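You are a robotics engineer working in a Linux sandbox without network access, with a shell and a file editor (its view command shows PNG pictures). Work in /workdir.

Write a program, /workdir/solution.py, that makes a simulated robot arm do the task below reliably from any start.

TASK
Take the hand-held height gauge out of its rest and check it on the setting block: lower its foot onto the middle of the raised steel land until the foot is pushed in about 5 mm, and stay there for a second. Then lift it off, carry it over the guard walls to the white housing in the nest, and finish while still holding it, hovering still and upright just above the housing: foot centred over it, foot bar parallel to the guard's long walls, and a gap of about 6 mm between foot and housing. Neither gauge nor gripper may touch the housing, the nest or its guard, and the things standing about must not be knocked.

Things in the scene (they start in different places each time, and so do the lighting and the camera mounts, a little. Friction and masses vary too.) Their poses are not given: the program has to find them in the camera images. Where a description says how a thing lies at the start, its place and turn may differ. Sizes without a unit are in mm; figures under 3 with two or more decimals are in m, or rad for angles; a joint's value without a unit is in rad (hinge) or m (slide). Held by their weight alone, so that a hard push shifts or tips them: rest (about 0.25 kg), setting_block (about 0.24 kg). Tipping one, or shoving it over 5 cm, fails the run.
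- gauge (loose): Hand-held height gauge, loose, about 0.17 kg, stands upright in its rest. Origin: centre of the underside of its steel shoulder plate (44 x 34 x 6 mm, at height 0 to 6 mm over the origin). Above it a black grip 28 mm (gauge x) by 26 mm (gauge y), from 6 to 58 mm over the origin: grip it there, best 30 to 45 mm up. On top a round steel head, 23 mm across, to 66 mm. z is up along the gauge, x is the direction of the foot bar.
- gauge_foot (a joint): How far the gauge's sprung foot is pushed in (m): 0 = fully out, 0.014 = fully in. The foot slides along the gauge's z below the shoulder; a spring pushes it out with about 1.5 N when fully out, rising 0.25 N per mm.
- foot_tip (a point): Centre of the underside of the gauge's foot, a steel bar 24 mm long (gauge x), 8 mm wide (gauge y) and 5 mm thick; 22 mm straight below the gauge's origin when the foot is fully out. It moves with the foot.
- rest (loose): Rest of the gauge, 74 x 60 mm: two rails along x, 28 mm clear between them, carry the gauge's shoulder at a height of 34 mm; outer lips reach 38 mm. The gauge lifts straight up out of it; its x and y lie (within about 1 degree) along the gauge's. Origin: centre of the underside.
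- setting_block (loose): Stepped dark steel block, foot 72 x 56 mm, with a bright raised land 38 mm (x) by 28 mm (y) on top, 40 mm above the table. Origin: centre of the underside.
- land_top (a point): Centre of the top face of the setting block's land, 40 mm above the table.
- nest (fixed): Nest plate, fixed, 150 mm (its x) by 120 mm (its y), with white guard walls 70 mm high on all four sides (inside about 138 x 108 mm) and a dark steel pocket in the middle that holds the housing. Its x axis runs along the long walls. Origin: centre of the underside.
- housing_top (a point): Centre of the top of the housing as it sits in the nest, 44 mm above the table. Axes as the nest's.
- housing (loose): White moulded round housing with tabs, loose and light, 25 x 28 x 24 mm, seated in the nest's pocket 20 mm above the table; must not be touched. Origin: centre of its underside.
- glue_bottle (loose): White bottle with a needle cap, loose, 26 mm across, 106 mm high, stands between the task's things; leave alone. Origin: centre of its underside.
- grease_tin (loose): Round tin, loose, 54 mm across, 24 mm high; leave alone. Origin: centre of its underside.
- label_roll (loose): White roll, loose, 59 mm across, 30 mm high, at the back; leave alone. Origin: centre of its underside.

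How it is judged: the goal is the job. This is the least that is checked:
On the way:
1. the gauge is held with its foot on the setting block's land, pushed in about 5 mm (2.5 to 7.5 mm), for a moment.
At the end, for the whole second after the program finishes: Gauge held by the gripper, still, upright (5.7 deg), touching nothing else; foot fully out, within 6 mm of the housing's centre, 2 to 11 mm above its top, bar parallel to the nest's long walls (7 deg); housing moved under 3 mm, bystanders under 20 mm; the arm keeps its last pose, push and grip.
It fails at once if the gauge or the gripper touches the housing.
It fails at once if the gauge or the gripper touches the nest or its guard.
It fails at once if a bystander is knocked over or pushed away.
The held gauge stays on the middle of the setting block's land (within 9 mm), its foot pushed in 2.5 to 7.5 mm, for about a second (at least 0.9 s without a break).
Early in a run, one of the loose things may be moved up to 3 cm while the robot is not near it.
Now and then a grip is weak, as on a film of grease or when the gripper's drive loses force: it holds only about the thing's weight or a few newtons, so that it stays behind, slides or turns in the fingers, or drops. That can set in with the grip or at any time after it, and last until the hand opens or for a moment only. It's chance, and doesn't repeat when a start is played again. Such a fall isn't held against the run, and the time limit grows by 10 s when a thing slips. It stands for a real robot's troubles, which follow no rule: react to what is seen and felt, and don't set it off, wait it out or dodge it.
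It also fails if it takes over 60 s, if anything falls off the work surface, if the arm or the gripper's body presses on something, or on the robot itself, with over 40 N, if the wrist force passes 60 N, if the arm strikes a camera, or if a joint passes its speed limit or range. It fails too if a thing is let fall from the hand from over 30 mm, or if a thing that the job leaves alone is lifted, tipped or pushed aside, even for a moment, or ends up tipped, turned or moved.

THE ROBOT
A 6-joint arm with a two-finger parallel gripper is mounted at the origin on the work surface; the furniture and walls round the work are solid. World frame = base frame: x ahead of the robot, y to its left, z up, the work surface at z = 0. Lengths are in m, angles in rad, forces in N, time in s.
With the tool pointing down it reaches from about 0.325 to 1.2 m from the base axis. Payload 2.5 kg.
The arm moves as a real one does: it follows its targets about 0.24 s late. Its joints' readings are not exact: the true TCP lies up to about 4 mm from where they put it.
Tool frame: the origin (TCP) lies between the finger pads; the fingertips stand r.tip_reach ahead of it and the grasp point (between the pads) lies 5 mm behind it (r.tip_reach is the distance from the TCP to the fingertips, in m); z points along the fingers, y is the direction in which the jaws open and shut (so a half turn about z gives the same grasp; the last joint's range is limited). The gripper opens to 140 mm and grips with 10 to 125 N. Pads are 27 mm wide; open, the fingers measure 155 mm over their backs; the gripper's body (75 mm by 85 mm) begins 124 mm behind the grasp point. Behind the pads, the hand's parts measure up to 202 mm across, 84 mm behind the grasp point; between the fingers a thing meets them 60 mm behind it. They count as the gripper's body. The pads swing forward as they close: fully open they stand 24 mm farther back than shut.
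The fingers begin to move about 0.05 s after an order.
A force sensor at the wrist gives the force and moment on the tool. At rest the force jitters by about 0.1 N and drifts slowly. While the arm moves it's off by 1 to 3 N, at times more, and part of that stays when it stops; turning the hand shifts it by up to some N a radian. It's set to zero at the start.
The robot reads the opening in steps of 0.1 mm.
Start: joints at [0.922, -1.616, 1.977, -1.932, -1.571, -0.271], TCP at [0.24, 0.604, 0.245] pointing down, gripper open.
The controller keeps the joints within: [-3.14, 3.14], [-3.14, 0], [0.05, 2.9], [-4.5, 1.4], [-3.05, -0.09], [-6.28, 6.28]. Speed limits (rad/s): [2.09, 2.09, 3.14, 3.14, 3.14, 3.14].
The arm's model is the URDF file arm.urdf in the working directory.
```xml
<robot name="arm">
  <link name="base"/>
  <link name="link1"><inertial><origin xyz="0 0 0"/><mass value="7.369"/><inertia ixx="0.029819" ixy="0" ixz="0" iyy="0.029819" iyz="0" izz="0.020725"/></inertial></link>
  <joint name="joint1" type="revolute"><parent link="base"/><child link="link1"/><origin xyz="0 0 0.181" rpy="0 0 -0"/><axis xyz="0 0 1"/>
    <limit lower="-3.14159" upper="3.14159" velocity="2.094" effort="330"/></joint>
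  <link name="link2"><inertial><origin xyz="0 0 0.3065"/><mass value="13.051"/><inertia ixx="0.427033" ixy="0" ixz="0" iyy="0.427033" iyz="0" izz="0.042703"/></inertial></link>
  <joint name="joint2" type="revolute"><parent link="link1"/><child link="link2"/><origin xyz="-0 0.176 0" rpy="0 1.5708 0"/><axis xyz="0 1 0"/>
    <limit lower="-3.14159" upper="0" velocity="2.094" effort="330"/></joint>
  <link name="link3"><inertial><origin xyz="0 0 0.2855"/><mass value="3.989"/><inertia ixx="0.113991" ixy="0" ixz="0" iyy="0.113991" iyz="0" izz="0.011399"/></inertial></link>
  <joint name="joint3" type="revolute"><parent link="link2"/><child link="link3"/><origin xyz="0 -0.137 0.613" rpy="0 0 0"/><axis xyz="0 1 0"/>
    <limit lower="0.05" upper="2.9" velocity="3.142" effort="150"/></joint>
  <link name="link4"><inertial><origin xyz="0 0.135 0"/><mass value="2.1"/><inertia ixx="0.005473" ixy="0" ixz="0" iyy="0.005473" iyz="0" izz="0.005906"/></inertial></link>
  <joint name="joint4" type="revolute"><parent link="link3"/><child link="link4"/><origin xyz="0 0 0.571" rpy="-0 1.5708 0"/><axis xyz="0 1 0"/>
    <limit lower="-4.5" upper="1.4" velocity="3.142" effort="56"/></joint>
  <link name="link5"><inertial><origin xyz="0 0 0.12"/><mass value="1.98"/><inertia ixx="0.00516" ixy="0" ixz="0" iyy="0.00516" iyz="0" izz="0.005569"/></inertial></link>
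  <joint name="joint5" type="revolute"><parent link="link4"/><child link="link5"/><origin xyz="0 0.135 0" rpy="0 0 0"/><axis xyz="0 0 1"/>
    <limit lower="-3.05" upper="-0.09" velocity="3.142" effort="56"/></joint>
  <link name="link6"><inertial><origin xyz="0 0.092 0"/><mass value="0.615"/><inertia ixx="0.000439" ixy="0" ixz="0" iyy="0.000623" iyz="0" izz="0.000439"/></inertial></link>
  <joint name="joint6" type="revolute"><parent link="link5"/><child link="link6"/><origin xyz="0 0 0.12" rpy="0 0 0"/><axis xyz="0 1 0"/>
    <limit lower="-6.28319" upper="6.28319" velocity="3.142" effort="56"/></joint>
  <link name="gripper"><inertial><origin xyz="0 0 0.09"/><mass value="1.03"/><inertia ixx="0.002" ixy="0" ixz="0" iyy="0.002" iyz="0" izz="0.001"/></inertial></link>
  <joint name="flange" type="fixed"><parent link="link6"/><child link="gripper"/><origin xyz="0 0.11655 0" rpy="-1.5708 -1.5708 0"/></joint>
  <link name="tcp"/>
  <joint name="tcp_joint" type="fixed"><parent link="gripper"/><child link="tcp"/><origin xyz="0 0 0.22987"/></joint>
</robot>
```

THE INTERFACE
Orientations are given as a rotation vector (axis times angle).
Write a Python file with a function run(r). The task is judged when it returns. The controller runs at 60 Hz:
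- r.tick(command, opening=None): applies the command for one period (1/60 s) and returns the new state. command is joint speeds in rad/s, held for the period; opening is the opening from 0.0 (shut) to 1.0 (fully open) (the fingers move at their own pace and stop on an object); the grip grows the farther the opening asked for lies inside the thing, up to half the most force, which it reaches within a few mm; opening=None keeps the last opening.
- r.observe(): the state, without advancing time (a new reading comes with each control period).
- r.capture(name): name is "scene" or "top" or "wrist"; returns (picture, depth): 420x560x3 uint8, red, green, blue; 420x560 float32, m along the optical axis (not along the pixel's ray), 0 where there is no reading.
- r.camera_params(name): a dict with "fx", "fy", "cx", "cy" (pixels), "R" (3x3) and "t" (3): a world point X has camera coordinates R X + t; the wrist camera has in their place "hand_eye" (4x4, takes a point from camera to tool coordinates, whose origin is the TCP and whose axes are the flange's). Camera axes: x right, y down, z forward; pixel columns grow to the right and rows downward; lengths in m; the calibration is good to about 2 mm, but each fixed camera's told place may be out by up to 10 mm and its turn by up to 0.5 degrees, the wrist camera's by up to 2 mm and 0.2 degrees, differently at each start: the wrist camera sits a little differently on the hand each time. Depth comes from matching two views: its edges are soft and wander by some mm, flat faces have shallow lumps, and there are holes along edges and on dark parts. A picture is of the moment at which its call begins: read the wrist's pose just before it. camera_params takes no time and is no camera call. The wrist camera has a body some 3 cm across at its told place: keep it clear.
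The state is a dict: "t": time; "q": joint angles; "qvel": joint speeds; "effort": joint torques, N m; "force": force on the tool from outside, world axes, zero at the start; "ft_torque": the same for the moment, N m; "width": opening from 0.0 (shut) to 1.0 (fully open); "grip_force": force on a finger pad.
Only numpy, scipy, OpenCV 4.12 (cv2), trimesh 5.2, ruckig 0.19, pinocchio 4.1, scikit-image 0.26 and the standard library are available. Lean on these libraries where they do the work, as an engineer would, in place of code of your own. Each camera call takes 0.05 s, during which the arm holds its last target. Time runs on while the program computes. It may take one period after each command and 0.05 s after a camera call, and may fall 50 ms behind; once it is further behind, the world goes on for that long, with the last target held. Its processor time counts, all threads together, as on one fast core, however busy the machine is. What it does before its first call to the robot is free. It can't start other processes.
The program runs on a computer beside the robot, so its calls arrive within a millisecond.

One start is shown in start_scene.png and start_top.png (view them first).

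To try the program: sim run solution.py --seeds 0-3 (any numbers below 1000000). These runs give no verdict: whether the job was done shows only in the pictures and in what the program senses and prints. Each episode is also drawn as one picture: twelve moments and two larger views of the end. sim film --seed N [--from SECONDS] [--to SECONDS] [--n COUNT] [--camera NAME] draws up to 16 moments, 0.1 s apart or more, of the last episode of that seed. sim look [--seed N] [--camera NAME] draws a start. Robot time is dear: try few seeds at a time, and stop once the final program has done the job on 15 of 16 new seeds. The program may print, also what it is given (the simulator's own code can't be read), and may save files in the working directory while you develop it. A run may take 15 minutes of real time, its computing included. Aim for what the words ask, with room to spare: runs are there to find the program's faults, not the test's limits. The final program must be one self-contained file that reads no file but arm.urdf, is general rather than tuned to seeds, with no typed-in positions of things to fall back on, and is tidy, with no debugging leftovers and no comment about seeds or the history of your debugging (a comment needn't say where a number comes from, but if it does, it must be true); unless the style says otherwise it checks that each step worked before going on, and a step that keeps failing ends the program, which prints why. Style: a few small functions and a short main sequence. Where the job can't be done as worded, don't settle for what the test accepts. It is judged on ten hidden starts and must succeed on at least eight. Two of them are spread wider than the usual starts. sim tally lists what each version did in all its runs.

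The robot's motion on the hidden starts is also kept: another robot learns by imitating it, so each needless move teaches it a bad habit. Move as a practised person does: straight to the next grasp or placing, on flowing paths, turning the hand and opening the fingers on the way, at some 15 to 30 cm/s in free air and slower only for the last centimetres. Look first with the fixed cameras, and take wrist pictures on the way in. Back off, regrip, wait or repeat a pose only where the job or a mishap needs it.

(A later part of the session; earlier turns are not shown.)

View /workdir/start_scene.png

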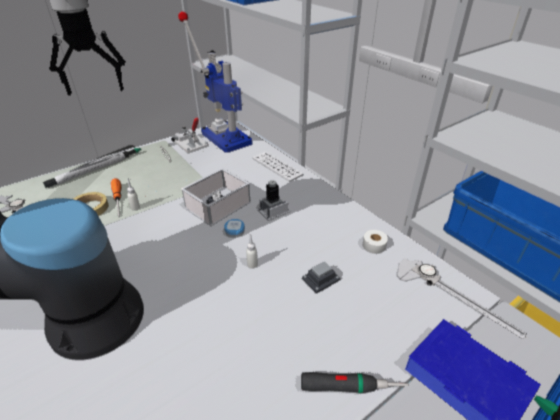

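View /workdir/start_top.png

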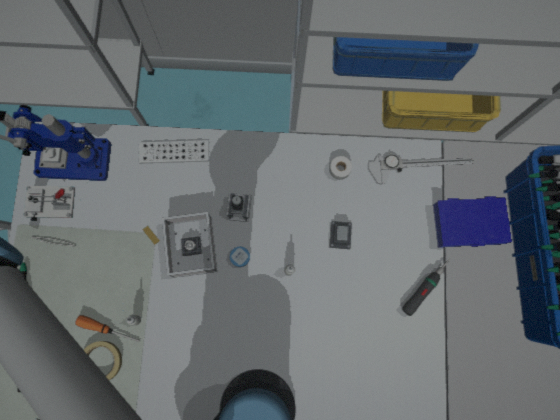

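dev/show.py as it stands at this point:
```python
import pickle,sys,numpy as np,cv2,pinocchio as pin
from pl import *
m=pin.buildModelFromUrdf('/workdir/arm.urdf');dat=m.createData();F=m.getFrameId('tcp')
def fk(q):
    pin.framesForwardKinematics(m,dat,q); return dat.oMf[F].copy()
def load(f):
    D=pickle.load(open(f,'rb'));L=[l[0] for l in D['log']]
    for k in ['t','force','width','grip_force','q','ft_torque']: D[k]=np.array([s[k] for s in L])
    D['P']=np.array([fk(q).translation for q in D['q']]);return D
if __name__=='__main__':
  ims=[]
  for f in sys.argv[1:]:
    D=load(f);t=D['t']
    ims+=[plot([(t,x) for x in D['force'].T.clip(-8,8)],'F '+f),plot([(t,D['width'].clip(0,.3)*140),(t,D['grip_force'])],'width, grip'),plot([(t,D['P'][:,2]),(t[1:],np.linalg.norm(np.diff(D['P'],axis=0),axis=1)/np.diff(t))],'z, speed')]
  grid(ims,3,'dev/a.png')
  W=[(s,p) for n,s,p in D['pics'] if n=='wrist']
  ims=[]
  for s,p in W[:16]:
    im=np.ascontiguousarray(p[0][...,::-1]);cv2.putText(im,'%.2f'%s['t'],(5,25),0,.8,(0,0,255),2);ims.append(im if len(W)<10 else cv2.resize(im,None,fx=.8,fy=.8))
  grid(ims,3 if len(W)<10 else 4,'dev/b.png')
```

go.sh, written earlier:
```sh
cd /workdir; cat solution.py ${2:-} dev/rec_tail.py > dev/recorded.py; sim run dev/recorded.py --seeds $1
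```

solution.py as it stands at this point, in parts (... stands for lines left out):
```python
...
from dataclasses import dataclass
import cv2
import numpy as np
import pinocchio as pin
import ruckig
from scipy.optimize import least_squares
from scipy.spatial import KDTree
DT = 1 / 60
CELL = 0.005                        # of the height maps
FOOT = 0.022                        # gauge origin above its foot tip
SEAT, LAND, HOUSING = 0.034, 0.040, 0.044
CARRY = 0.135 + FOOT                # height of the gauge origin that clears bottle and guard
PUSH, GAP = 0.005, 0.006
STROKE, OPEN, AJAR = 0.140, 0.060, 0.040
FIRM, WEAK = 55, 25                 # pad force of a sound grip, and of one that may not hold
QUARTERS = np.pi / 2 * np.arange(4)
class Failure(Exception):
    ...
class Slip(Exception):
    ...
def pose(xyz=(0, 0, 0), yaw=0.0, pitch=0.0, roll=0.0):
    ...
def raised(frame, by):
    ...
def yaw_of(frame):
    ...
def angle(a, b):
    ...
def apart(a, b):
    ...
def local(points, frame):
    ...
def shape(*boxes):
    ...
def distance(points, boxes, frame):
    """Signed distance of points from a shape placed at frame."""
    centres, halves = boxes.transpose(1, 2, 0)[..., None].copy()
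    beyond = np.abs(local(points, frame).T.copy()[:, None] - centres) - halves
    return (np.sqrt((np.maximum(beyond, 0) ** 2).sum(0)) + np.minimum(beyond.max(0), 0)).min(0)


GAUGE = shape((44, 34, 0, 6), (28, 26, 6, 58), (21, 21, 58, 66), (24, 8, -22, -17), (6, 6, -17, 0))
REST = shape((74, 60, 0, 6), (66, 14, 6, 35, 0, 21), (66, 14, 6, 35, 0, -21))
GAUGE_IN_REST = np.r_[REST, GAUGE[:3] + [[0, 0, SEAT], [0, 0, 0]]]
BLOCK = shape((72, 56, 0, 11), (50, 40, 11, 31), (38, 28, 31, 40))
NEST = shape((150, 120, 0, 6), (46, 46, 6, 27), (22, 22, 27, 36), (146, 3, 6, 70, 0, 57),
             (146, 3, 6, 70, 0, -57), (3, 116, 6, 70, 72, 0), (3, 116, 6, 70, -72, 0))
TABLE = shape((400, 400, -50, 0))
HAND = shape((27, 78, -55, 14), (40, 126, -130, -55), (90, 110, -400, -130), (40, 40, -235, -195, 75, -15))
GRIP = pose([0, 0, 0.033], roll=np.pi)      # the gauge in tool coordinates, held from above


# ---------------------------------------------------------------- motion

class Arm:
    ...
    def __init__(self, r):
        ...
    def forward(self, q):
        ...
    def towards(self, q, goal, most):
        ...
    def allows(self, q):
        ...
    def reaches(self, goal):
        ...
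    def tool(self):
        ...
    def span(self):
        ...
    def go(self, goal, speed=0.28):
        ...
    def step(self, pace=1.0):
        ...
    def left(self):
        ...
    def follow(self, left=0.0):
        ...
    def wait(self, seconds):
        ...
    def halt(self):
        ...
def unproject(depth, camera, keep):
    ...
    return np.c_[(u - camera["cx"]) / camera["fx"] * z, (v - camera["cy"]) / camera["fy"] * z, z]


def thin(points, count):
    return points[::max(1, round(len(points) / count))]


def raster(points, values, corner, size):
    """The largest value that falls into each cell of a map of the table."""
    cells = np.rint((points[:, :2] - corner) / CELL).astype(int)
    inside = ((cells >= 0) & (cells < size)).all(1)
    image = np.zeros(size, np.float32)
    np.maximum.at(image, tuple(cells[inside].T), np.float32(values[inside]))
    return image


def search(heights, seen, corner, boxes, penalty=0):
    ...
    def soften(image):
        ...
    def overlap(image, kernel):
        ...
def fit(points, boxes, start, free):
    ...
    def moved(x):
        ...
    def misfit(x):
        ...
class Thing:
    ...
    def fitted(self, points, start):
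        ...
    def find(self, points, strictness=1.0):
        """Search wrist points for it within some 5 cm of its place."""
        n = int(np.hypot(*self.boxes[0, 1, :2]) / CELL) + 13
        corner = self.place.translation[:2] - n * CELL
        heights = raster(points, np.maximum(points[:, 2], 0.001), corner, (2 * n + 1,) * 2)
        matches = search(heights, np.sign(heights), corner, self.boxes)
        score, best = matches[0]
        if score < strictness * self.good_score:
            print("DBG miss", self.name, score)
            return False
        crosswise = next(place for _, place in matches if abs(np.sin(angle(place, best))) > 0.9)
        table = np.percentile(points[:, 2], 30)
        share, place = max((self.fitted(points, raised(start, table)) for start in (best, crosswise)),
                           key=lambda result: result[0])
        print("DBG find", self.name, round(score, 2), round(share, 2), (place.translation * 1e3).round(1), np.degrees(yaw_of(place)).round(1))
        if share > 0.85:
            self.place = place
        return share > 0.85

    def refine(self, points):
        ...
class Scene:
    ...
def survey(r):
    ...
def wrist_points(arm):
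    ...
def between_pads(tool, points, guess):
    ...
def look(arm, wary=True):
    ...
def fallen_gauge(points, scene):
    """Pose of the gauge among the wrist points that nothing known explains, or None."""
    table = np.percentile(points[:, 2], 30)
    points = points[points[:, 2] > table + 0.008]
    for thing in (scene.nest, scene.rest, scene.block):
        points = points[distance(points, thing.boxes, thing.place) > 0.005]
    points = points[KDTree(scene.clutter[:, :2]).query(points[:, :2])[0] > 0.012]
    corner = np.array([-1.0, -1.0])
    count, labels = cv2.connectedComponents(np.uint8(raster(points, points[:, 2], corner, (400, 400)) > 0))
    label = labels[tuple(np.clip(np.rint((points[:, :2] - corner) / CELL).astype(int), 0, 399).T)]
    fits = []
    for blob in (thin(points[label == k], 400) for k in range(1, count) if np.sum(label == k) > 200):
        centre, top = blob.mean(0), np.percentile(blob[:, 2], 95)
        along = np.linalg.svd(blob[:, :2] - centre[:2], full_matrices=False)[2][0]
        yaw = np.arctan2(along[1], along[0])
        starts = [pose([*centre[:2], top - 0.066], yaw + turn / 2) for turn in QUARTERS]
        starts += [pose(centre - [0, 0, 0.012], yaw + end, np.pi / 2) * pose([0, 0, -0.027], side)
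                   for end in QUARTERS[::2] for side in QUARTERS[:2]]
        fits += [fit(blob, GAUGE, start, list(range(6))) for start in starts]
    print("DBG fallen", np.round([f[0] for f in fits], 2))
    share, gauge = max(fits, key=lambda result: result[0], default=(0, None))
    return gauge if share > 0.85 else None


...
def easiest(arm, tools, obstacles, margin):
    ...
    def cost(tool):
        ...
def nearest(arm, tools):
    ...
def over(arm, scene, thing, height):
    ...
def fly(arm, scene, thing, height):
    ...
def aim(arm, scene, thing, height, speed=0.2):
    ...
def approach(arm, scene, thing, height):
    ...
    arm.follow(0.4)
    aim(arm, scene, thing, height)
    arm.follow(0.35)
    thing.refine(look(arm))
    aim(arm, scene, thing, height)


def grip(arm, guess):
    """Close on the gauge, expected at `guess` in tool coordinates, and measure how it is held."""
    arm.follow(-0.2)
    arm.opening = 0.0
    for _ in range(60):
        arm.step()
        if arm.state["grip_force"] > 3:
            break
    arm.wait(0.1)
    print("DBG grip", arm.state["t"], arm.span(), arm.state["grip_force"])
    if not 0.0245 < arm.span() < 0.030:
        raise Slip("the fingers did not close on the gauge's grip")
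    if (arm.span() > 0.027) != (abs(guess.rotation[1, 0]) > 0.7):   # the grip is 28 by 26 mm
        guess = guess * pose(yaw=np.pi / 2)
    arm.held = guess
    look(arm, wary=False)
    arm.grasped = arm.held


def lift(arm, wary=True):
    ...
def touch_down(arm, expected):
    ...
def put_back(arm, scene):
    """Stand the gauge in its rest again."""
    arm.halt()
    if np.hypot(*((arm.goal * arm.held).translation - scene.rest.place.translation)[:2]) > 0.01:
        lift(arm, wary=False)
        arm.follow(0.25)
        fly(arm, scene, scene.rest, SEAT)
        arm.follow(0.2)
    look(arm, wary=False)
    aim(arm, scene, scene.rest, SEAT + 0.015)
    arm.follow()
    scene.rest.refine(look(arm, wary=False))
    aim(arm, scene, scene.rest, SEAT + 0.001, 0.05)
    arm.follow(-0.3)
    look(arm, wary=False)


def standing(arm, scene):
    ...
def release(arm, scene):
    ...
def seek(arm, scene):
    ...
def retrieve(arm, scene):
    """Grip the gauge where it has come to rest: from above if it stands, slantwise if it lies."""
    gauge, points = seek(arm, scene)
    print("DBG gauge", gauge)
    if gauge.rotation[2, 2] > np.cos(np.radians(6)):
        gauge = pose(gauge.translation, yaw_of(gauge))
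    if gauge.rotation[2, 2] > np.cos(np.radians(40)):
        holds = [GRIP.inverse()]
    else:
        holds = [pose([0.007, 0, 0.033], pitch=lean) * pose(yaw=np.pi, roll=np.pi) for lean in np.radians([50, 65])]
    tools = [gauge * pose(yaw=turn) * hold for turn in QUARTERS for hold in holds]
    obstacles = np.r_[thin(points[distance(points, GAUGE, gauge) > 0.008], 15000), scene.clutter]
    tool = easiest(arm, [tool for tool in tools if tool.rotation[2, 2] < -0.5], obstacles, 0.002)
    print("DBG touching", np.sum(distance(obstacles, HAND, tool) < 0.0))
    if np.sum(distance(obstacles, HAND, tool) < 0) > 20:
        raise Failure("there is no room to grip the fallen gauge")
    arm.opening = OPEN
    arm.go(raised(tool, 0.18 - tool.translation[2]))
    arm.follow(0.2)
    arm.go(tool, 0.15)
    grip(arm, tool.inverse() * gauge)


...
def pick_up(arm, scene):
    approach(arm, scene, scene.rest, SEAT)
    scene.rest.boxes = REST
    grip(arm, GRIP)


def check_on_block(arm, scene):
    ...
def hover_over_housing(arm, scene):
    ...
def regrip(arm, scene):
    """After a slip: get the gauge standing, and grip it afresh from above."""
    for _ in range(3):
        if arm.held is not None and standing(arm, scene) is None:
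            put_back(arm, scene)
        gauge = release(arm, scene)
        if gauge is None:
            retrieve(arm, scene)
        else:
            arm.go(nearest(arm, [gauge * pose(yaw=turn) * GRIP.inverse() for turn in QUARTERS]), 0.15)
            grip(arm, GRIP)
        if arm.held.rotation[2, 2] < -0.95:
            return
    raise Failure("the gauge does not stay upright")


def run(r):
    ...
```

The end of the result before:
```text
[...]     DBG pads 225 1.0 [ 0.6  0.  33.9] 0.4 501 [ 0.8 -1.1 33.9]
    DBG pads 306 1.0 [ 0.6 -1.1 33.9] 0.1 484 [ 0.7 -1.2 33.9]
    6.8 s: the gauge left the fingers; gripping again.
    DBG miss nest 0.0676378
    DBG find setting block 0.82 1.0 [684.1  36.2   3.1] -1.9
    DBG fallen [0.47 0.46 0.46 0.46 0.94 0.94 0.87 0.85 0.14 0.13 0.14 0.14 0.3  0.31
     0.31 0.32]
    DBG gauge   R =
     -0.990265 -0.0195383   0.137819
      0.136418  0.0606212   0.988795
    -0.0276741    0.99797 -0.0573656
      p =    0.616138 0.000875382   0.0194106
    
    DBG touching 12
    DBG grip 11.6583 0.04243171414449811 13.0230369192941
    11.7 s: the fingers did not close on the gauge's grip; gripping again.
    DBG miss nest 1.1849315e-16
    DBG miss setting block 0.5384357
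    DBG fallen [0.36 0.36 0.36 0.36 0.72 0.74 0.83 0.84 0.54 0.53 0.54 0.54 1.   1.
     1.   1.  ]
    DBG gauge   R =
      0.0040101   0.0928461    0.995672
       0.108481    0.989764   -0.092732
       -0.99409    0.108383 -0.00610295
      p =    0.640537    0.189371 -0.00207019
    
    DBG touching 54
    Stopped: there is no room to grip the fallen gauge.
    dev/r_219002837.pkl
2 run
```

```bash
cd /workdir; python3 dev/show.py dev/r_219002837.pkl; cp dev/b.png dev/c.png; python3 dev/show.py dev/r_219002837.pkl dev/r_219014971.pkl; sim film --seed 1 --from 15 --to 19 --n 16
```

View /workdir/dev/a.png

View /workdir/dev/b.png

View /workdir/dev/c.png

```text
picture: /workdir/pics/part_0_1.png
```

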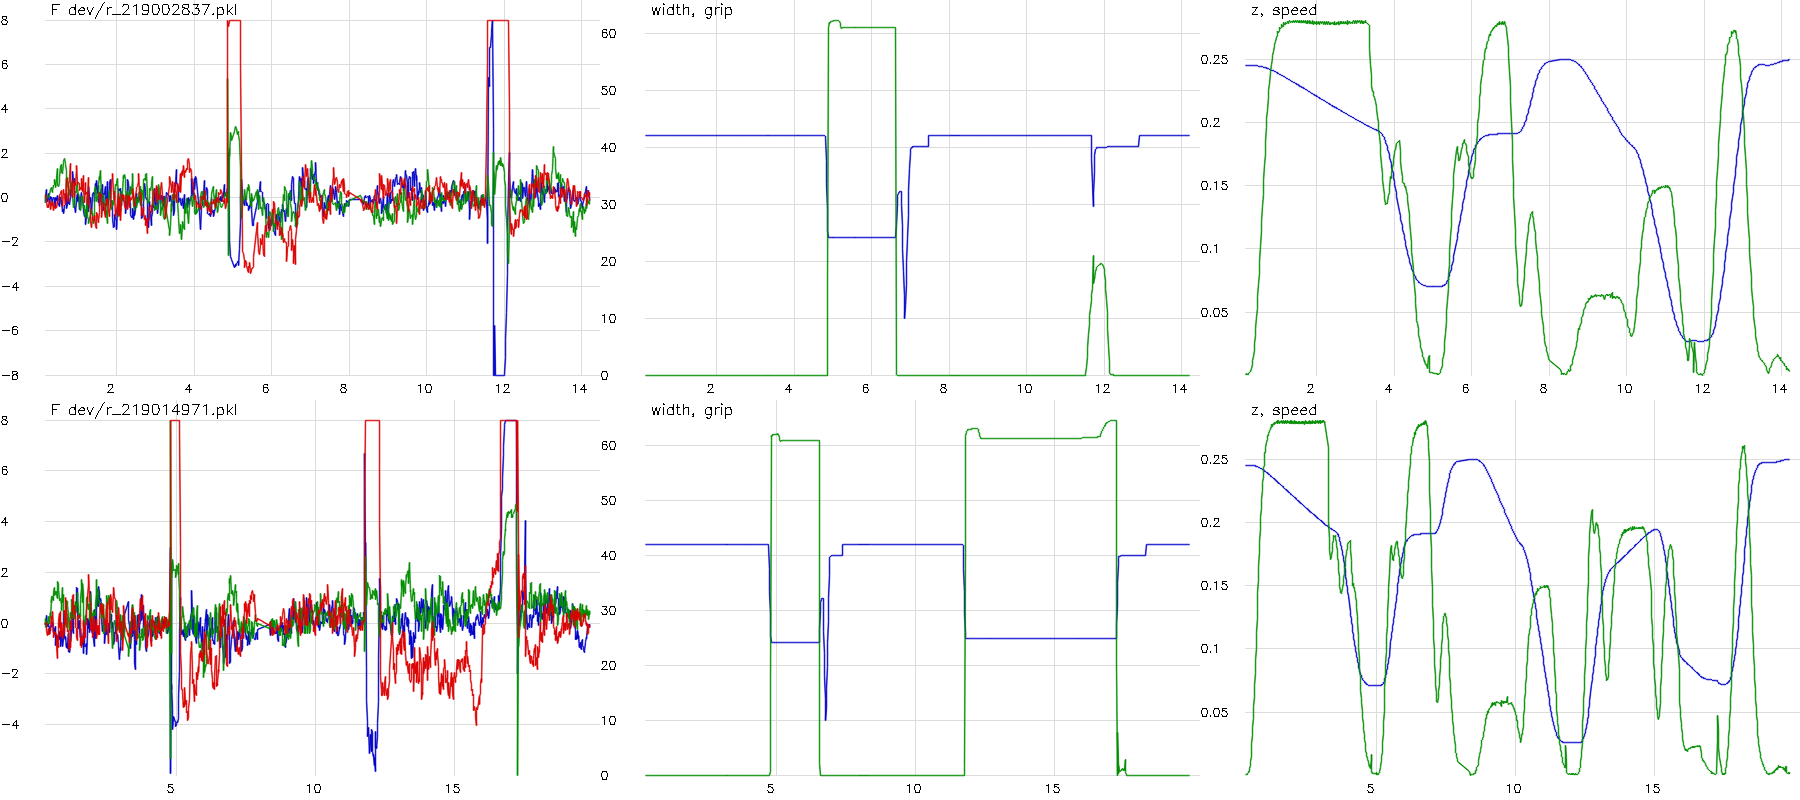

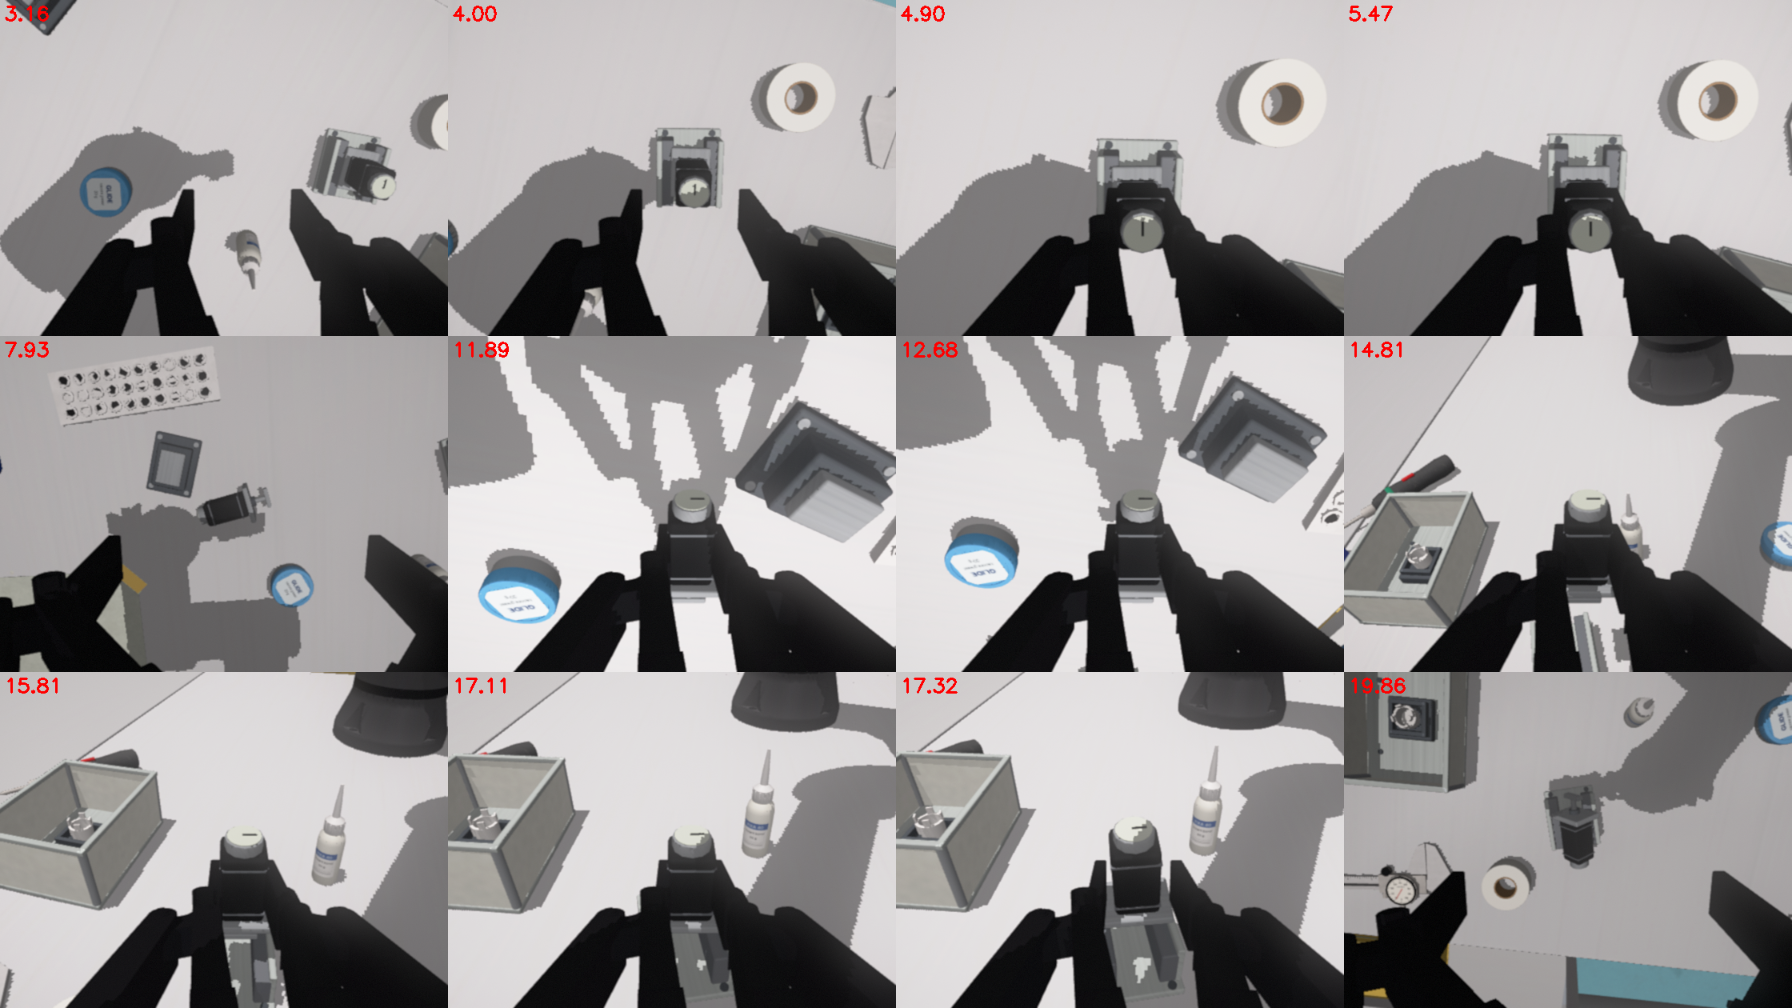

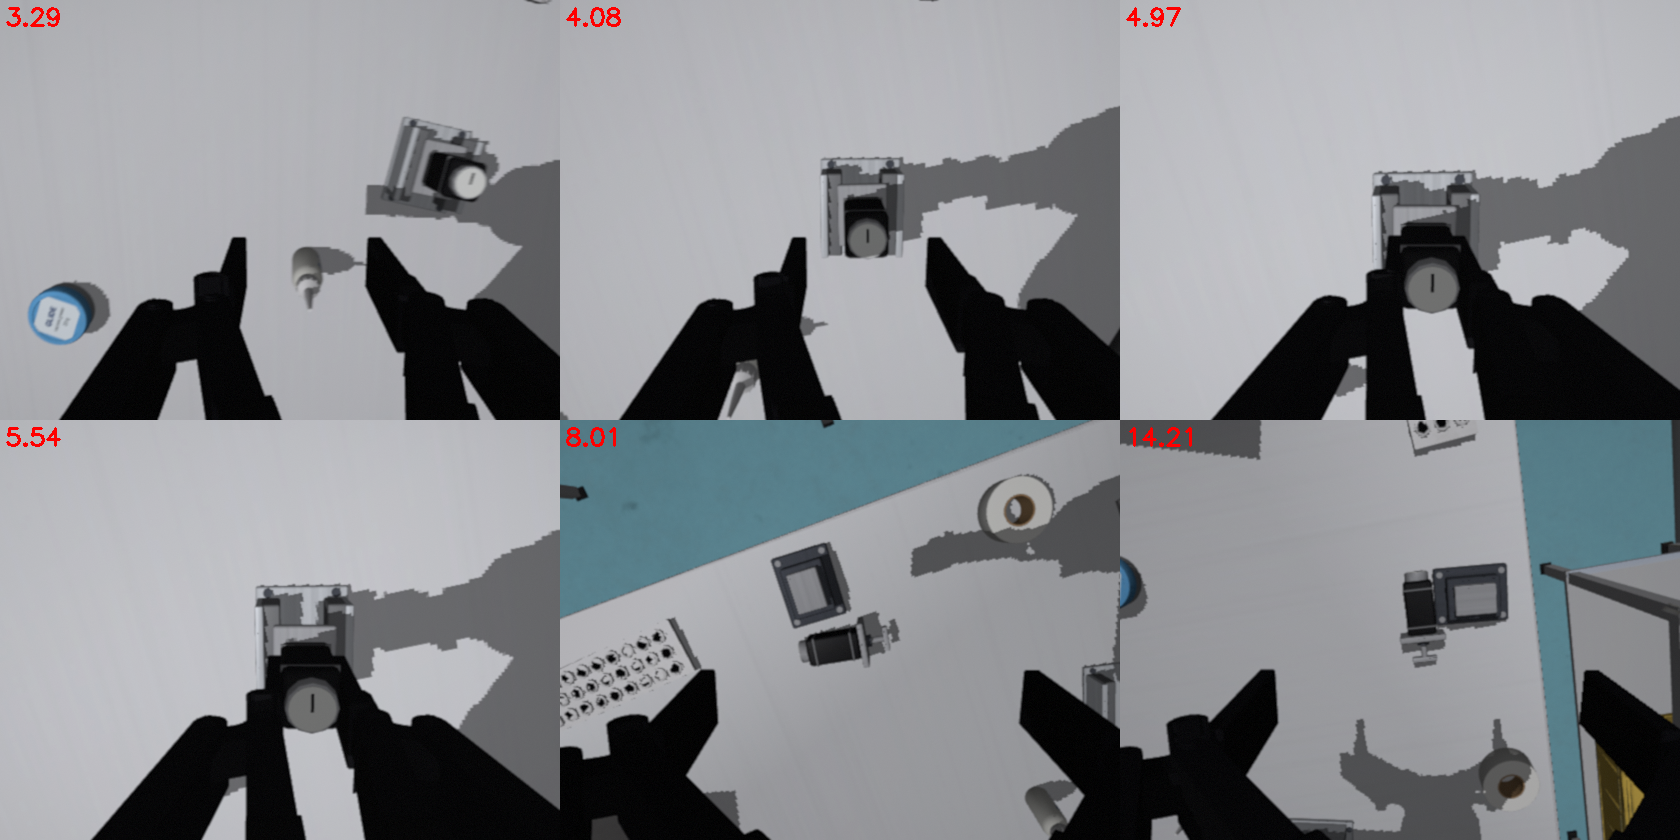

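```bash
cd /workdir; cat > dev/t8.py <<'E'
import sys;sys.path.insert(0,'/workdir')
from show import *
from solution import *
D=load(sys.argv[1]);cp=D['p']['wrist'];ims=[]
N=pose(np.array(eval(sys.argv[2])[:3])/1e3,np.radians(eval(sys.argv[2])[3]))
for k in eval(sys.argv[3]):
    _,s,p=D['pics'][k];T=fk(s['q']);C=T*pin.SE3(cp['hand_eye'])
    im=cv2.resize(cv2.convertScaleAbs(p[0][...,::-1],alpha=1.2),None,fx=3,fy=3,interpolation=cv2.INTER_CUBIC)
    def pr(P):
        L=local(P@N.rotation.T+N.translation,C);return np.int32((L[:,:2]/L[:,2:]*cp['fx']+[cp['cx'],cp['cy']])*3+1)
    for c,h in REST: cv2.polylines(im,[pr(c+h*np.array([[1,1,1],[-1,1,1],[-1,-1,1],[1,-1,1]]))],True,(0,0,255))
    c=pr(np.array([[0,0,.04]]))[0];ims.append(cv2.getRectSubPix(im,(600,700),tuple(map(float,c))))
cv2.imwrite('dev/a.png',np.hstack(ims))
E
python3 dev/t8.py dev/r_219014971.pkl "550.8,-125.7,3.2,18.1" "4,8,9"
```

View /workdir/dev/a.png

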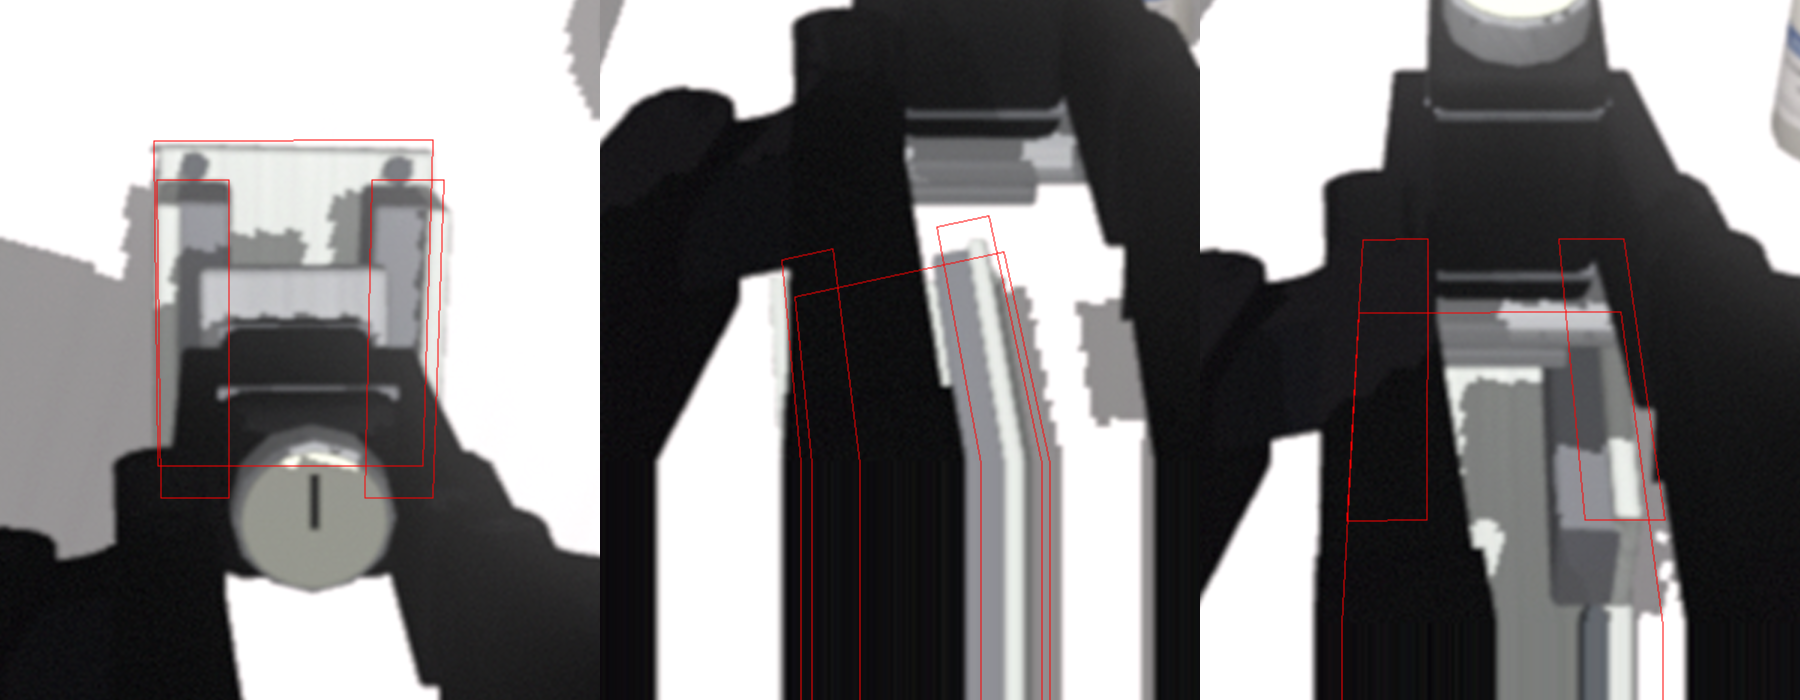

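```bash
cd /workdir; python3 - <<'E'
s=open('solution.py').read()
def rep(a,b):
    global s
    assert s.count(a)==1,(s.count(a),a)
    s=s.replace(a,b)
rep("(66, 14, 6, 35, 0, 21), (66, 14, 6, 35, 0, -21)","(62, 15, 6, 35, 0, 21.5), (62, 15, 6, 35, 0, -21.5)")
rep("(27, 78, -55, 14)","(27, 56, -55, 14)")
rep('''def raster(''','''def table_height(points):
    return np.median(points[np.abs(points[:, 2]) < 0.012, 2])


def raster(''')
rep('''        heights = raster(points, np.maximum''','''        points = points[points[:, 2] < self.boxes.sum(1)[:, 2].max() + 0.012]
        heights = raster(points, np.maximum''')
rep('''        table = np.percentile(points[:, 2], 30)
        share''','''        table = table_height(points)
        share''')
rep('''    table = np.percentile(points[:, 2], 30)
    points = points[points[:, 2] > table + 0.008]
''','''    table = table_height(points)
    points = points[(points[:, 2] > table + 0.008) & (points[:, 2] < 0.14)]
''')
rep('''    share, gauge = max(fits, key=lambda result: result[0], default=(0, None))
''','''    fits = [(share, gauge) for share, gauge in fits if (gauge * GRIP).translation[2] > table + 0.010]
    share, gauge = max(fits, key=lambda result: result[0], default=(0, None))
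''')
rep('''    if (arm.span() > 0.027) != (abs(guess.rotation[1, 0]) > 0.7):   # the grip is 28 by 26 mm
        guess = guess * pose(yaw=np.pi / 2)
''','''    if guess is None:                       # from above: the width tells the 28 mm side from the 26 mm one
        guess = GRIP * pose(yaw=np.pi / 2 * (arm.span() > 0.0272))
''')
rep('''def grip(arm, guess):
    """Close on the gauge, expected at `guess` in tool coordinates, and measure how it is held."""''','''def grip(arm, guess=None):
    """Close on the gauge and measure how it is held. A slantwise grip needs a guess of that."""''')
rep("    scene.rest.boxes = REST\n    grip(arm, GRIP)","    scene.rest.boxes = REST\n    grip(arm)")
rep("            grip(arm, GRIP)","            grip(arm)")
rep('''    if gauge.rotation[2, 2] > np.cos(np.radians(40)):
        holds = [GRIP.inverse()]
    else:
        holds = [pose([0.007, 0, 0.033], pitch=lean) * pose(yaw=np.pi, roll=np.pi) for lean in np.radians([50, 65])]
''','''    lies = gauge.rotation[2, 2] < np.cos(np.radians(40))
    holds = [pose([side, 0, 0.033], pitch=lean, roll=np.pi)
             for side in (0.007, 0.012, 0.017) for lean in np.radians([50, 65])] if lies else [GRIP.inverse()]
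''')
rep("np.r_[thin(points[distance(points, GAUGE, gauge) > 0.008], 15000), scene.clutter]","np.r_[thin(points[distance(points, GAUGE, gauge) > 0.007], 20000), scene.clutter]")
rep("tool) < 0) > 20:","tool) < 0) > 8:")
rep('''    arm.opening = OPEN
    arm.go(raised(tool, 0.18''','''    arm.opening = AJAR
    arm.go(raised(tool, 0.18''')
rep("    grip(arm, tool.inverse() * gauge)","    grip(arm, tool.inverse() * gauge if lies else None)")
rep("scene.rest, SEAT + 0.015)","scene.rest, SEAT + FOOT + 0.008)")
rep("SEAT + 0.001, 0.05)","SEAT + 0.0015, 0.05)")
open('solution.py','w').write(s)
E
echo 1.7 > dev/delay; bash dev/go.sh 1 dev/drop.py | grep -v "DBG survey\|drawn";  echo 1.5 > dev/delay; bash dev/go.sh 8 dev/drop.py | grep -v "DBG survey\|drawn"
```

```text
seed 1: ran (29.81 s, 0.49 s of it while the program computed)
  peaks (forces smoothed over 0.04 s; joint_speed as a share of its limit): {'wrist_N': 26.43, 'joint_speed': 0.53}
  printed:
    DBG find gauge 0.85 0.97 [ 550.5 -124.9    3.4] 16.7
    DBG refine gauge 0.97 [ 550.1 -125.     3.1] 17.4
    DBG grip 4.85 0.026117727334260942 61.66862368583679
    DBG pads 245 1.0 [-0.2  0.  33.9] 0.1 494 [-0.2 -1.9 33.9]
    DBG pads 316 1.0 [-0.2 -1.9 34. ] 0.1 485 [-0.1 -2.6 34. ]
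    6.7 s: the gauge left the fingers; gripping again.
    DBG miss nest 0.0
    DBG find setting block 0.95 0.99 [568.8 240.3   3.2] -15.3
    DBG fallen [0.47 0.45 0.44 0.42 0.98 0.98 0.93 0.92 0.13 0.11 0.14 0.12 0.25 0.25
     0.25 0.25]
    DBG gauge   R =
    -0.0117204  -0.962378   -0.27146
    -0.0672236  -0.270106   0.960481
     -0.997669  0.0295058 -0.0615287
      p =  0.522664  0.148166 0.0195793
    
    DBG touching 0
    DBG grip 11.15 0.025893764414470763 63.0246585313148
    DBG pads 273 0.95 [20.3 -0.  32.2] 0.1 49 [20.3 -0.  32.2]
    DBG pads 398 0.99 [21.4 -0.  32.5] 0.0 39 [21.4 -0.  32.5]
    DBG pads 604 0.99 [21.3 -0.  32.5] 0.0 19 [21.3 -0.  32.5]
    DBG pads 299 0.98 [21.7 -0.  32.5] 0.3 19 [21.6 -0.  32.6]
    DBG refine gauge 0.97 [ 549.7 -124.9    3. ] 16.6
    DBG pads 301 0.99 [21.4 -0.  32.5] 0.2 16 [21.3 -0.  32.6]
    DBG pads 313 0.97 [25.5  0.1 32.8] 0.1 23 [25.5  0.1 32.8]
    DBG grip 18.6167 0.02810631226277352 61.4616858959198
    DBG pads 219 1.0 [ 0.9  0.  33. ] 0.5 462 [ 0.6 -2.5 33. ]
    DBG pads 290 1.0 [ 1.  -2.5 33. ] 0.8 457 [ 0.4 -2.8 33. ]
    DBG pads 439 1.0 [ 1.1 -2.8 33. ] 0.9 462 [ 0.4 -2.9 33. ]
    DBG find setting block 0.94 1.0 [567.5 236.7   2.8] -17.3
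    DBG pads 442 1.0 [ 0.9 -2.9 33. ] 0.8 468 [ 0.4 -2.8 33. ]
    DBG refine setting block 0.98 [567.2 235.6   3. ] -15.4
    DBG contact 0.0004449181363453264
    DBG pads 301 1.0 [ 0.4 -2.8 33. ] 0.2 461 [ 0.2 -3.2 33. ]
    DBG pushed 0.00495783974140486 2.8401163243909946
    DBG pads 290 1.0 [ 1.  -3.2 32.9] 1.0 451 [ 0.3 -2.8 32.9]
    DBG pads 440 1.0 [ 0.7 -2.8 33. ] 0.6 476 [ 0.3 -2.8 33. ]
    DBG miss nest 0.20487262
    DBG pads 436 1.0 [ 0.8 -2.8 33. ] 0.5 466 [ 0.4 -2.6 33. ]
    DBG find nest 0.36 0.97 [ 453.5 -326.8    3.2] 2.4
    DBG pads 433 1.0 [ 0.8 -2.6 33.1] 0.6 456 [ 0.4 -2.9 33. ]
    DBG refine nest 0.94 [ 453.7 -327.9    2.8] 2.2
    DBG pads 290 1.0 [ 0.8 -2.9 33. ] 0.6 463 [ 0.4 -2.7 33. ]
    DBG refine nest 0.96 [ 454. -328.    3.] 2.5
    DBG final [ 0.19354252 -0.20345313  0.08377033] 0.3704709077888236
    Done: the gauge is checked and hovers over the housing.
    dev/r_219219397.pkl
1 run
seed 8: stopped at 13.25 s: the force at the wrist passed 60 N (13.25 s, 0.54 s of it while the program computed)
  peaks (forces smoothed over 0.04 s; joint_speed as a share of its limit): {'wrist_N': 72.49, 'joint_speed': 0.51}
  printed:
    DBG find gauge 0.85 0.98 [ 501.2 -179.     3.5] 1.7
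    DBG refine gauge 0.97 [ 500.4 -179.     3.1] 1.6
    DBG grip 4.9833 0.02612188996887207 61.80290222167969
    DBG pads 238 1.0 [ 0.3  0.  34. ] 0.1 498 [ 0.4 -1.5 34. ]
    DBG pads 320 0.99 [ 0.1 -1.5 33.8] 0.2 499 [ 0.2 -2.1 33.8]
    6.6 s: the gauge left the fingers; gripping again.
    DBG find nest 0.75 0.94 [539.1 -34.6   3.3] -10.9
    DBG find setting block 0.92 1.0 [559.7 308.4   2.2] 16.6
    DBG fallen [0.18 0.17 0.17 0.17 0.33 0.35 0.31 0.32]
    DBG find nest 0.44 0.94 [540.1 -34.5   3.1] -10.6
    DBG miss setting block 0.6806247
    DBG fallen [0.4  0.39 0.4  0.4  0.94 0.95 0.97 0.94]
    DBG gauge   R =
     -0.102839   0.467442   0.878022
     0.0234667   0.883596  -0.467661
     -0.994421 -0.0274895  -0.101838
      p =    0.2323  0.144713 0.0194976
    
    DBG touching 0
    dev/r_219253248.pkl
1 run
```

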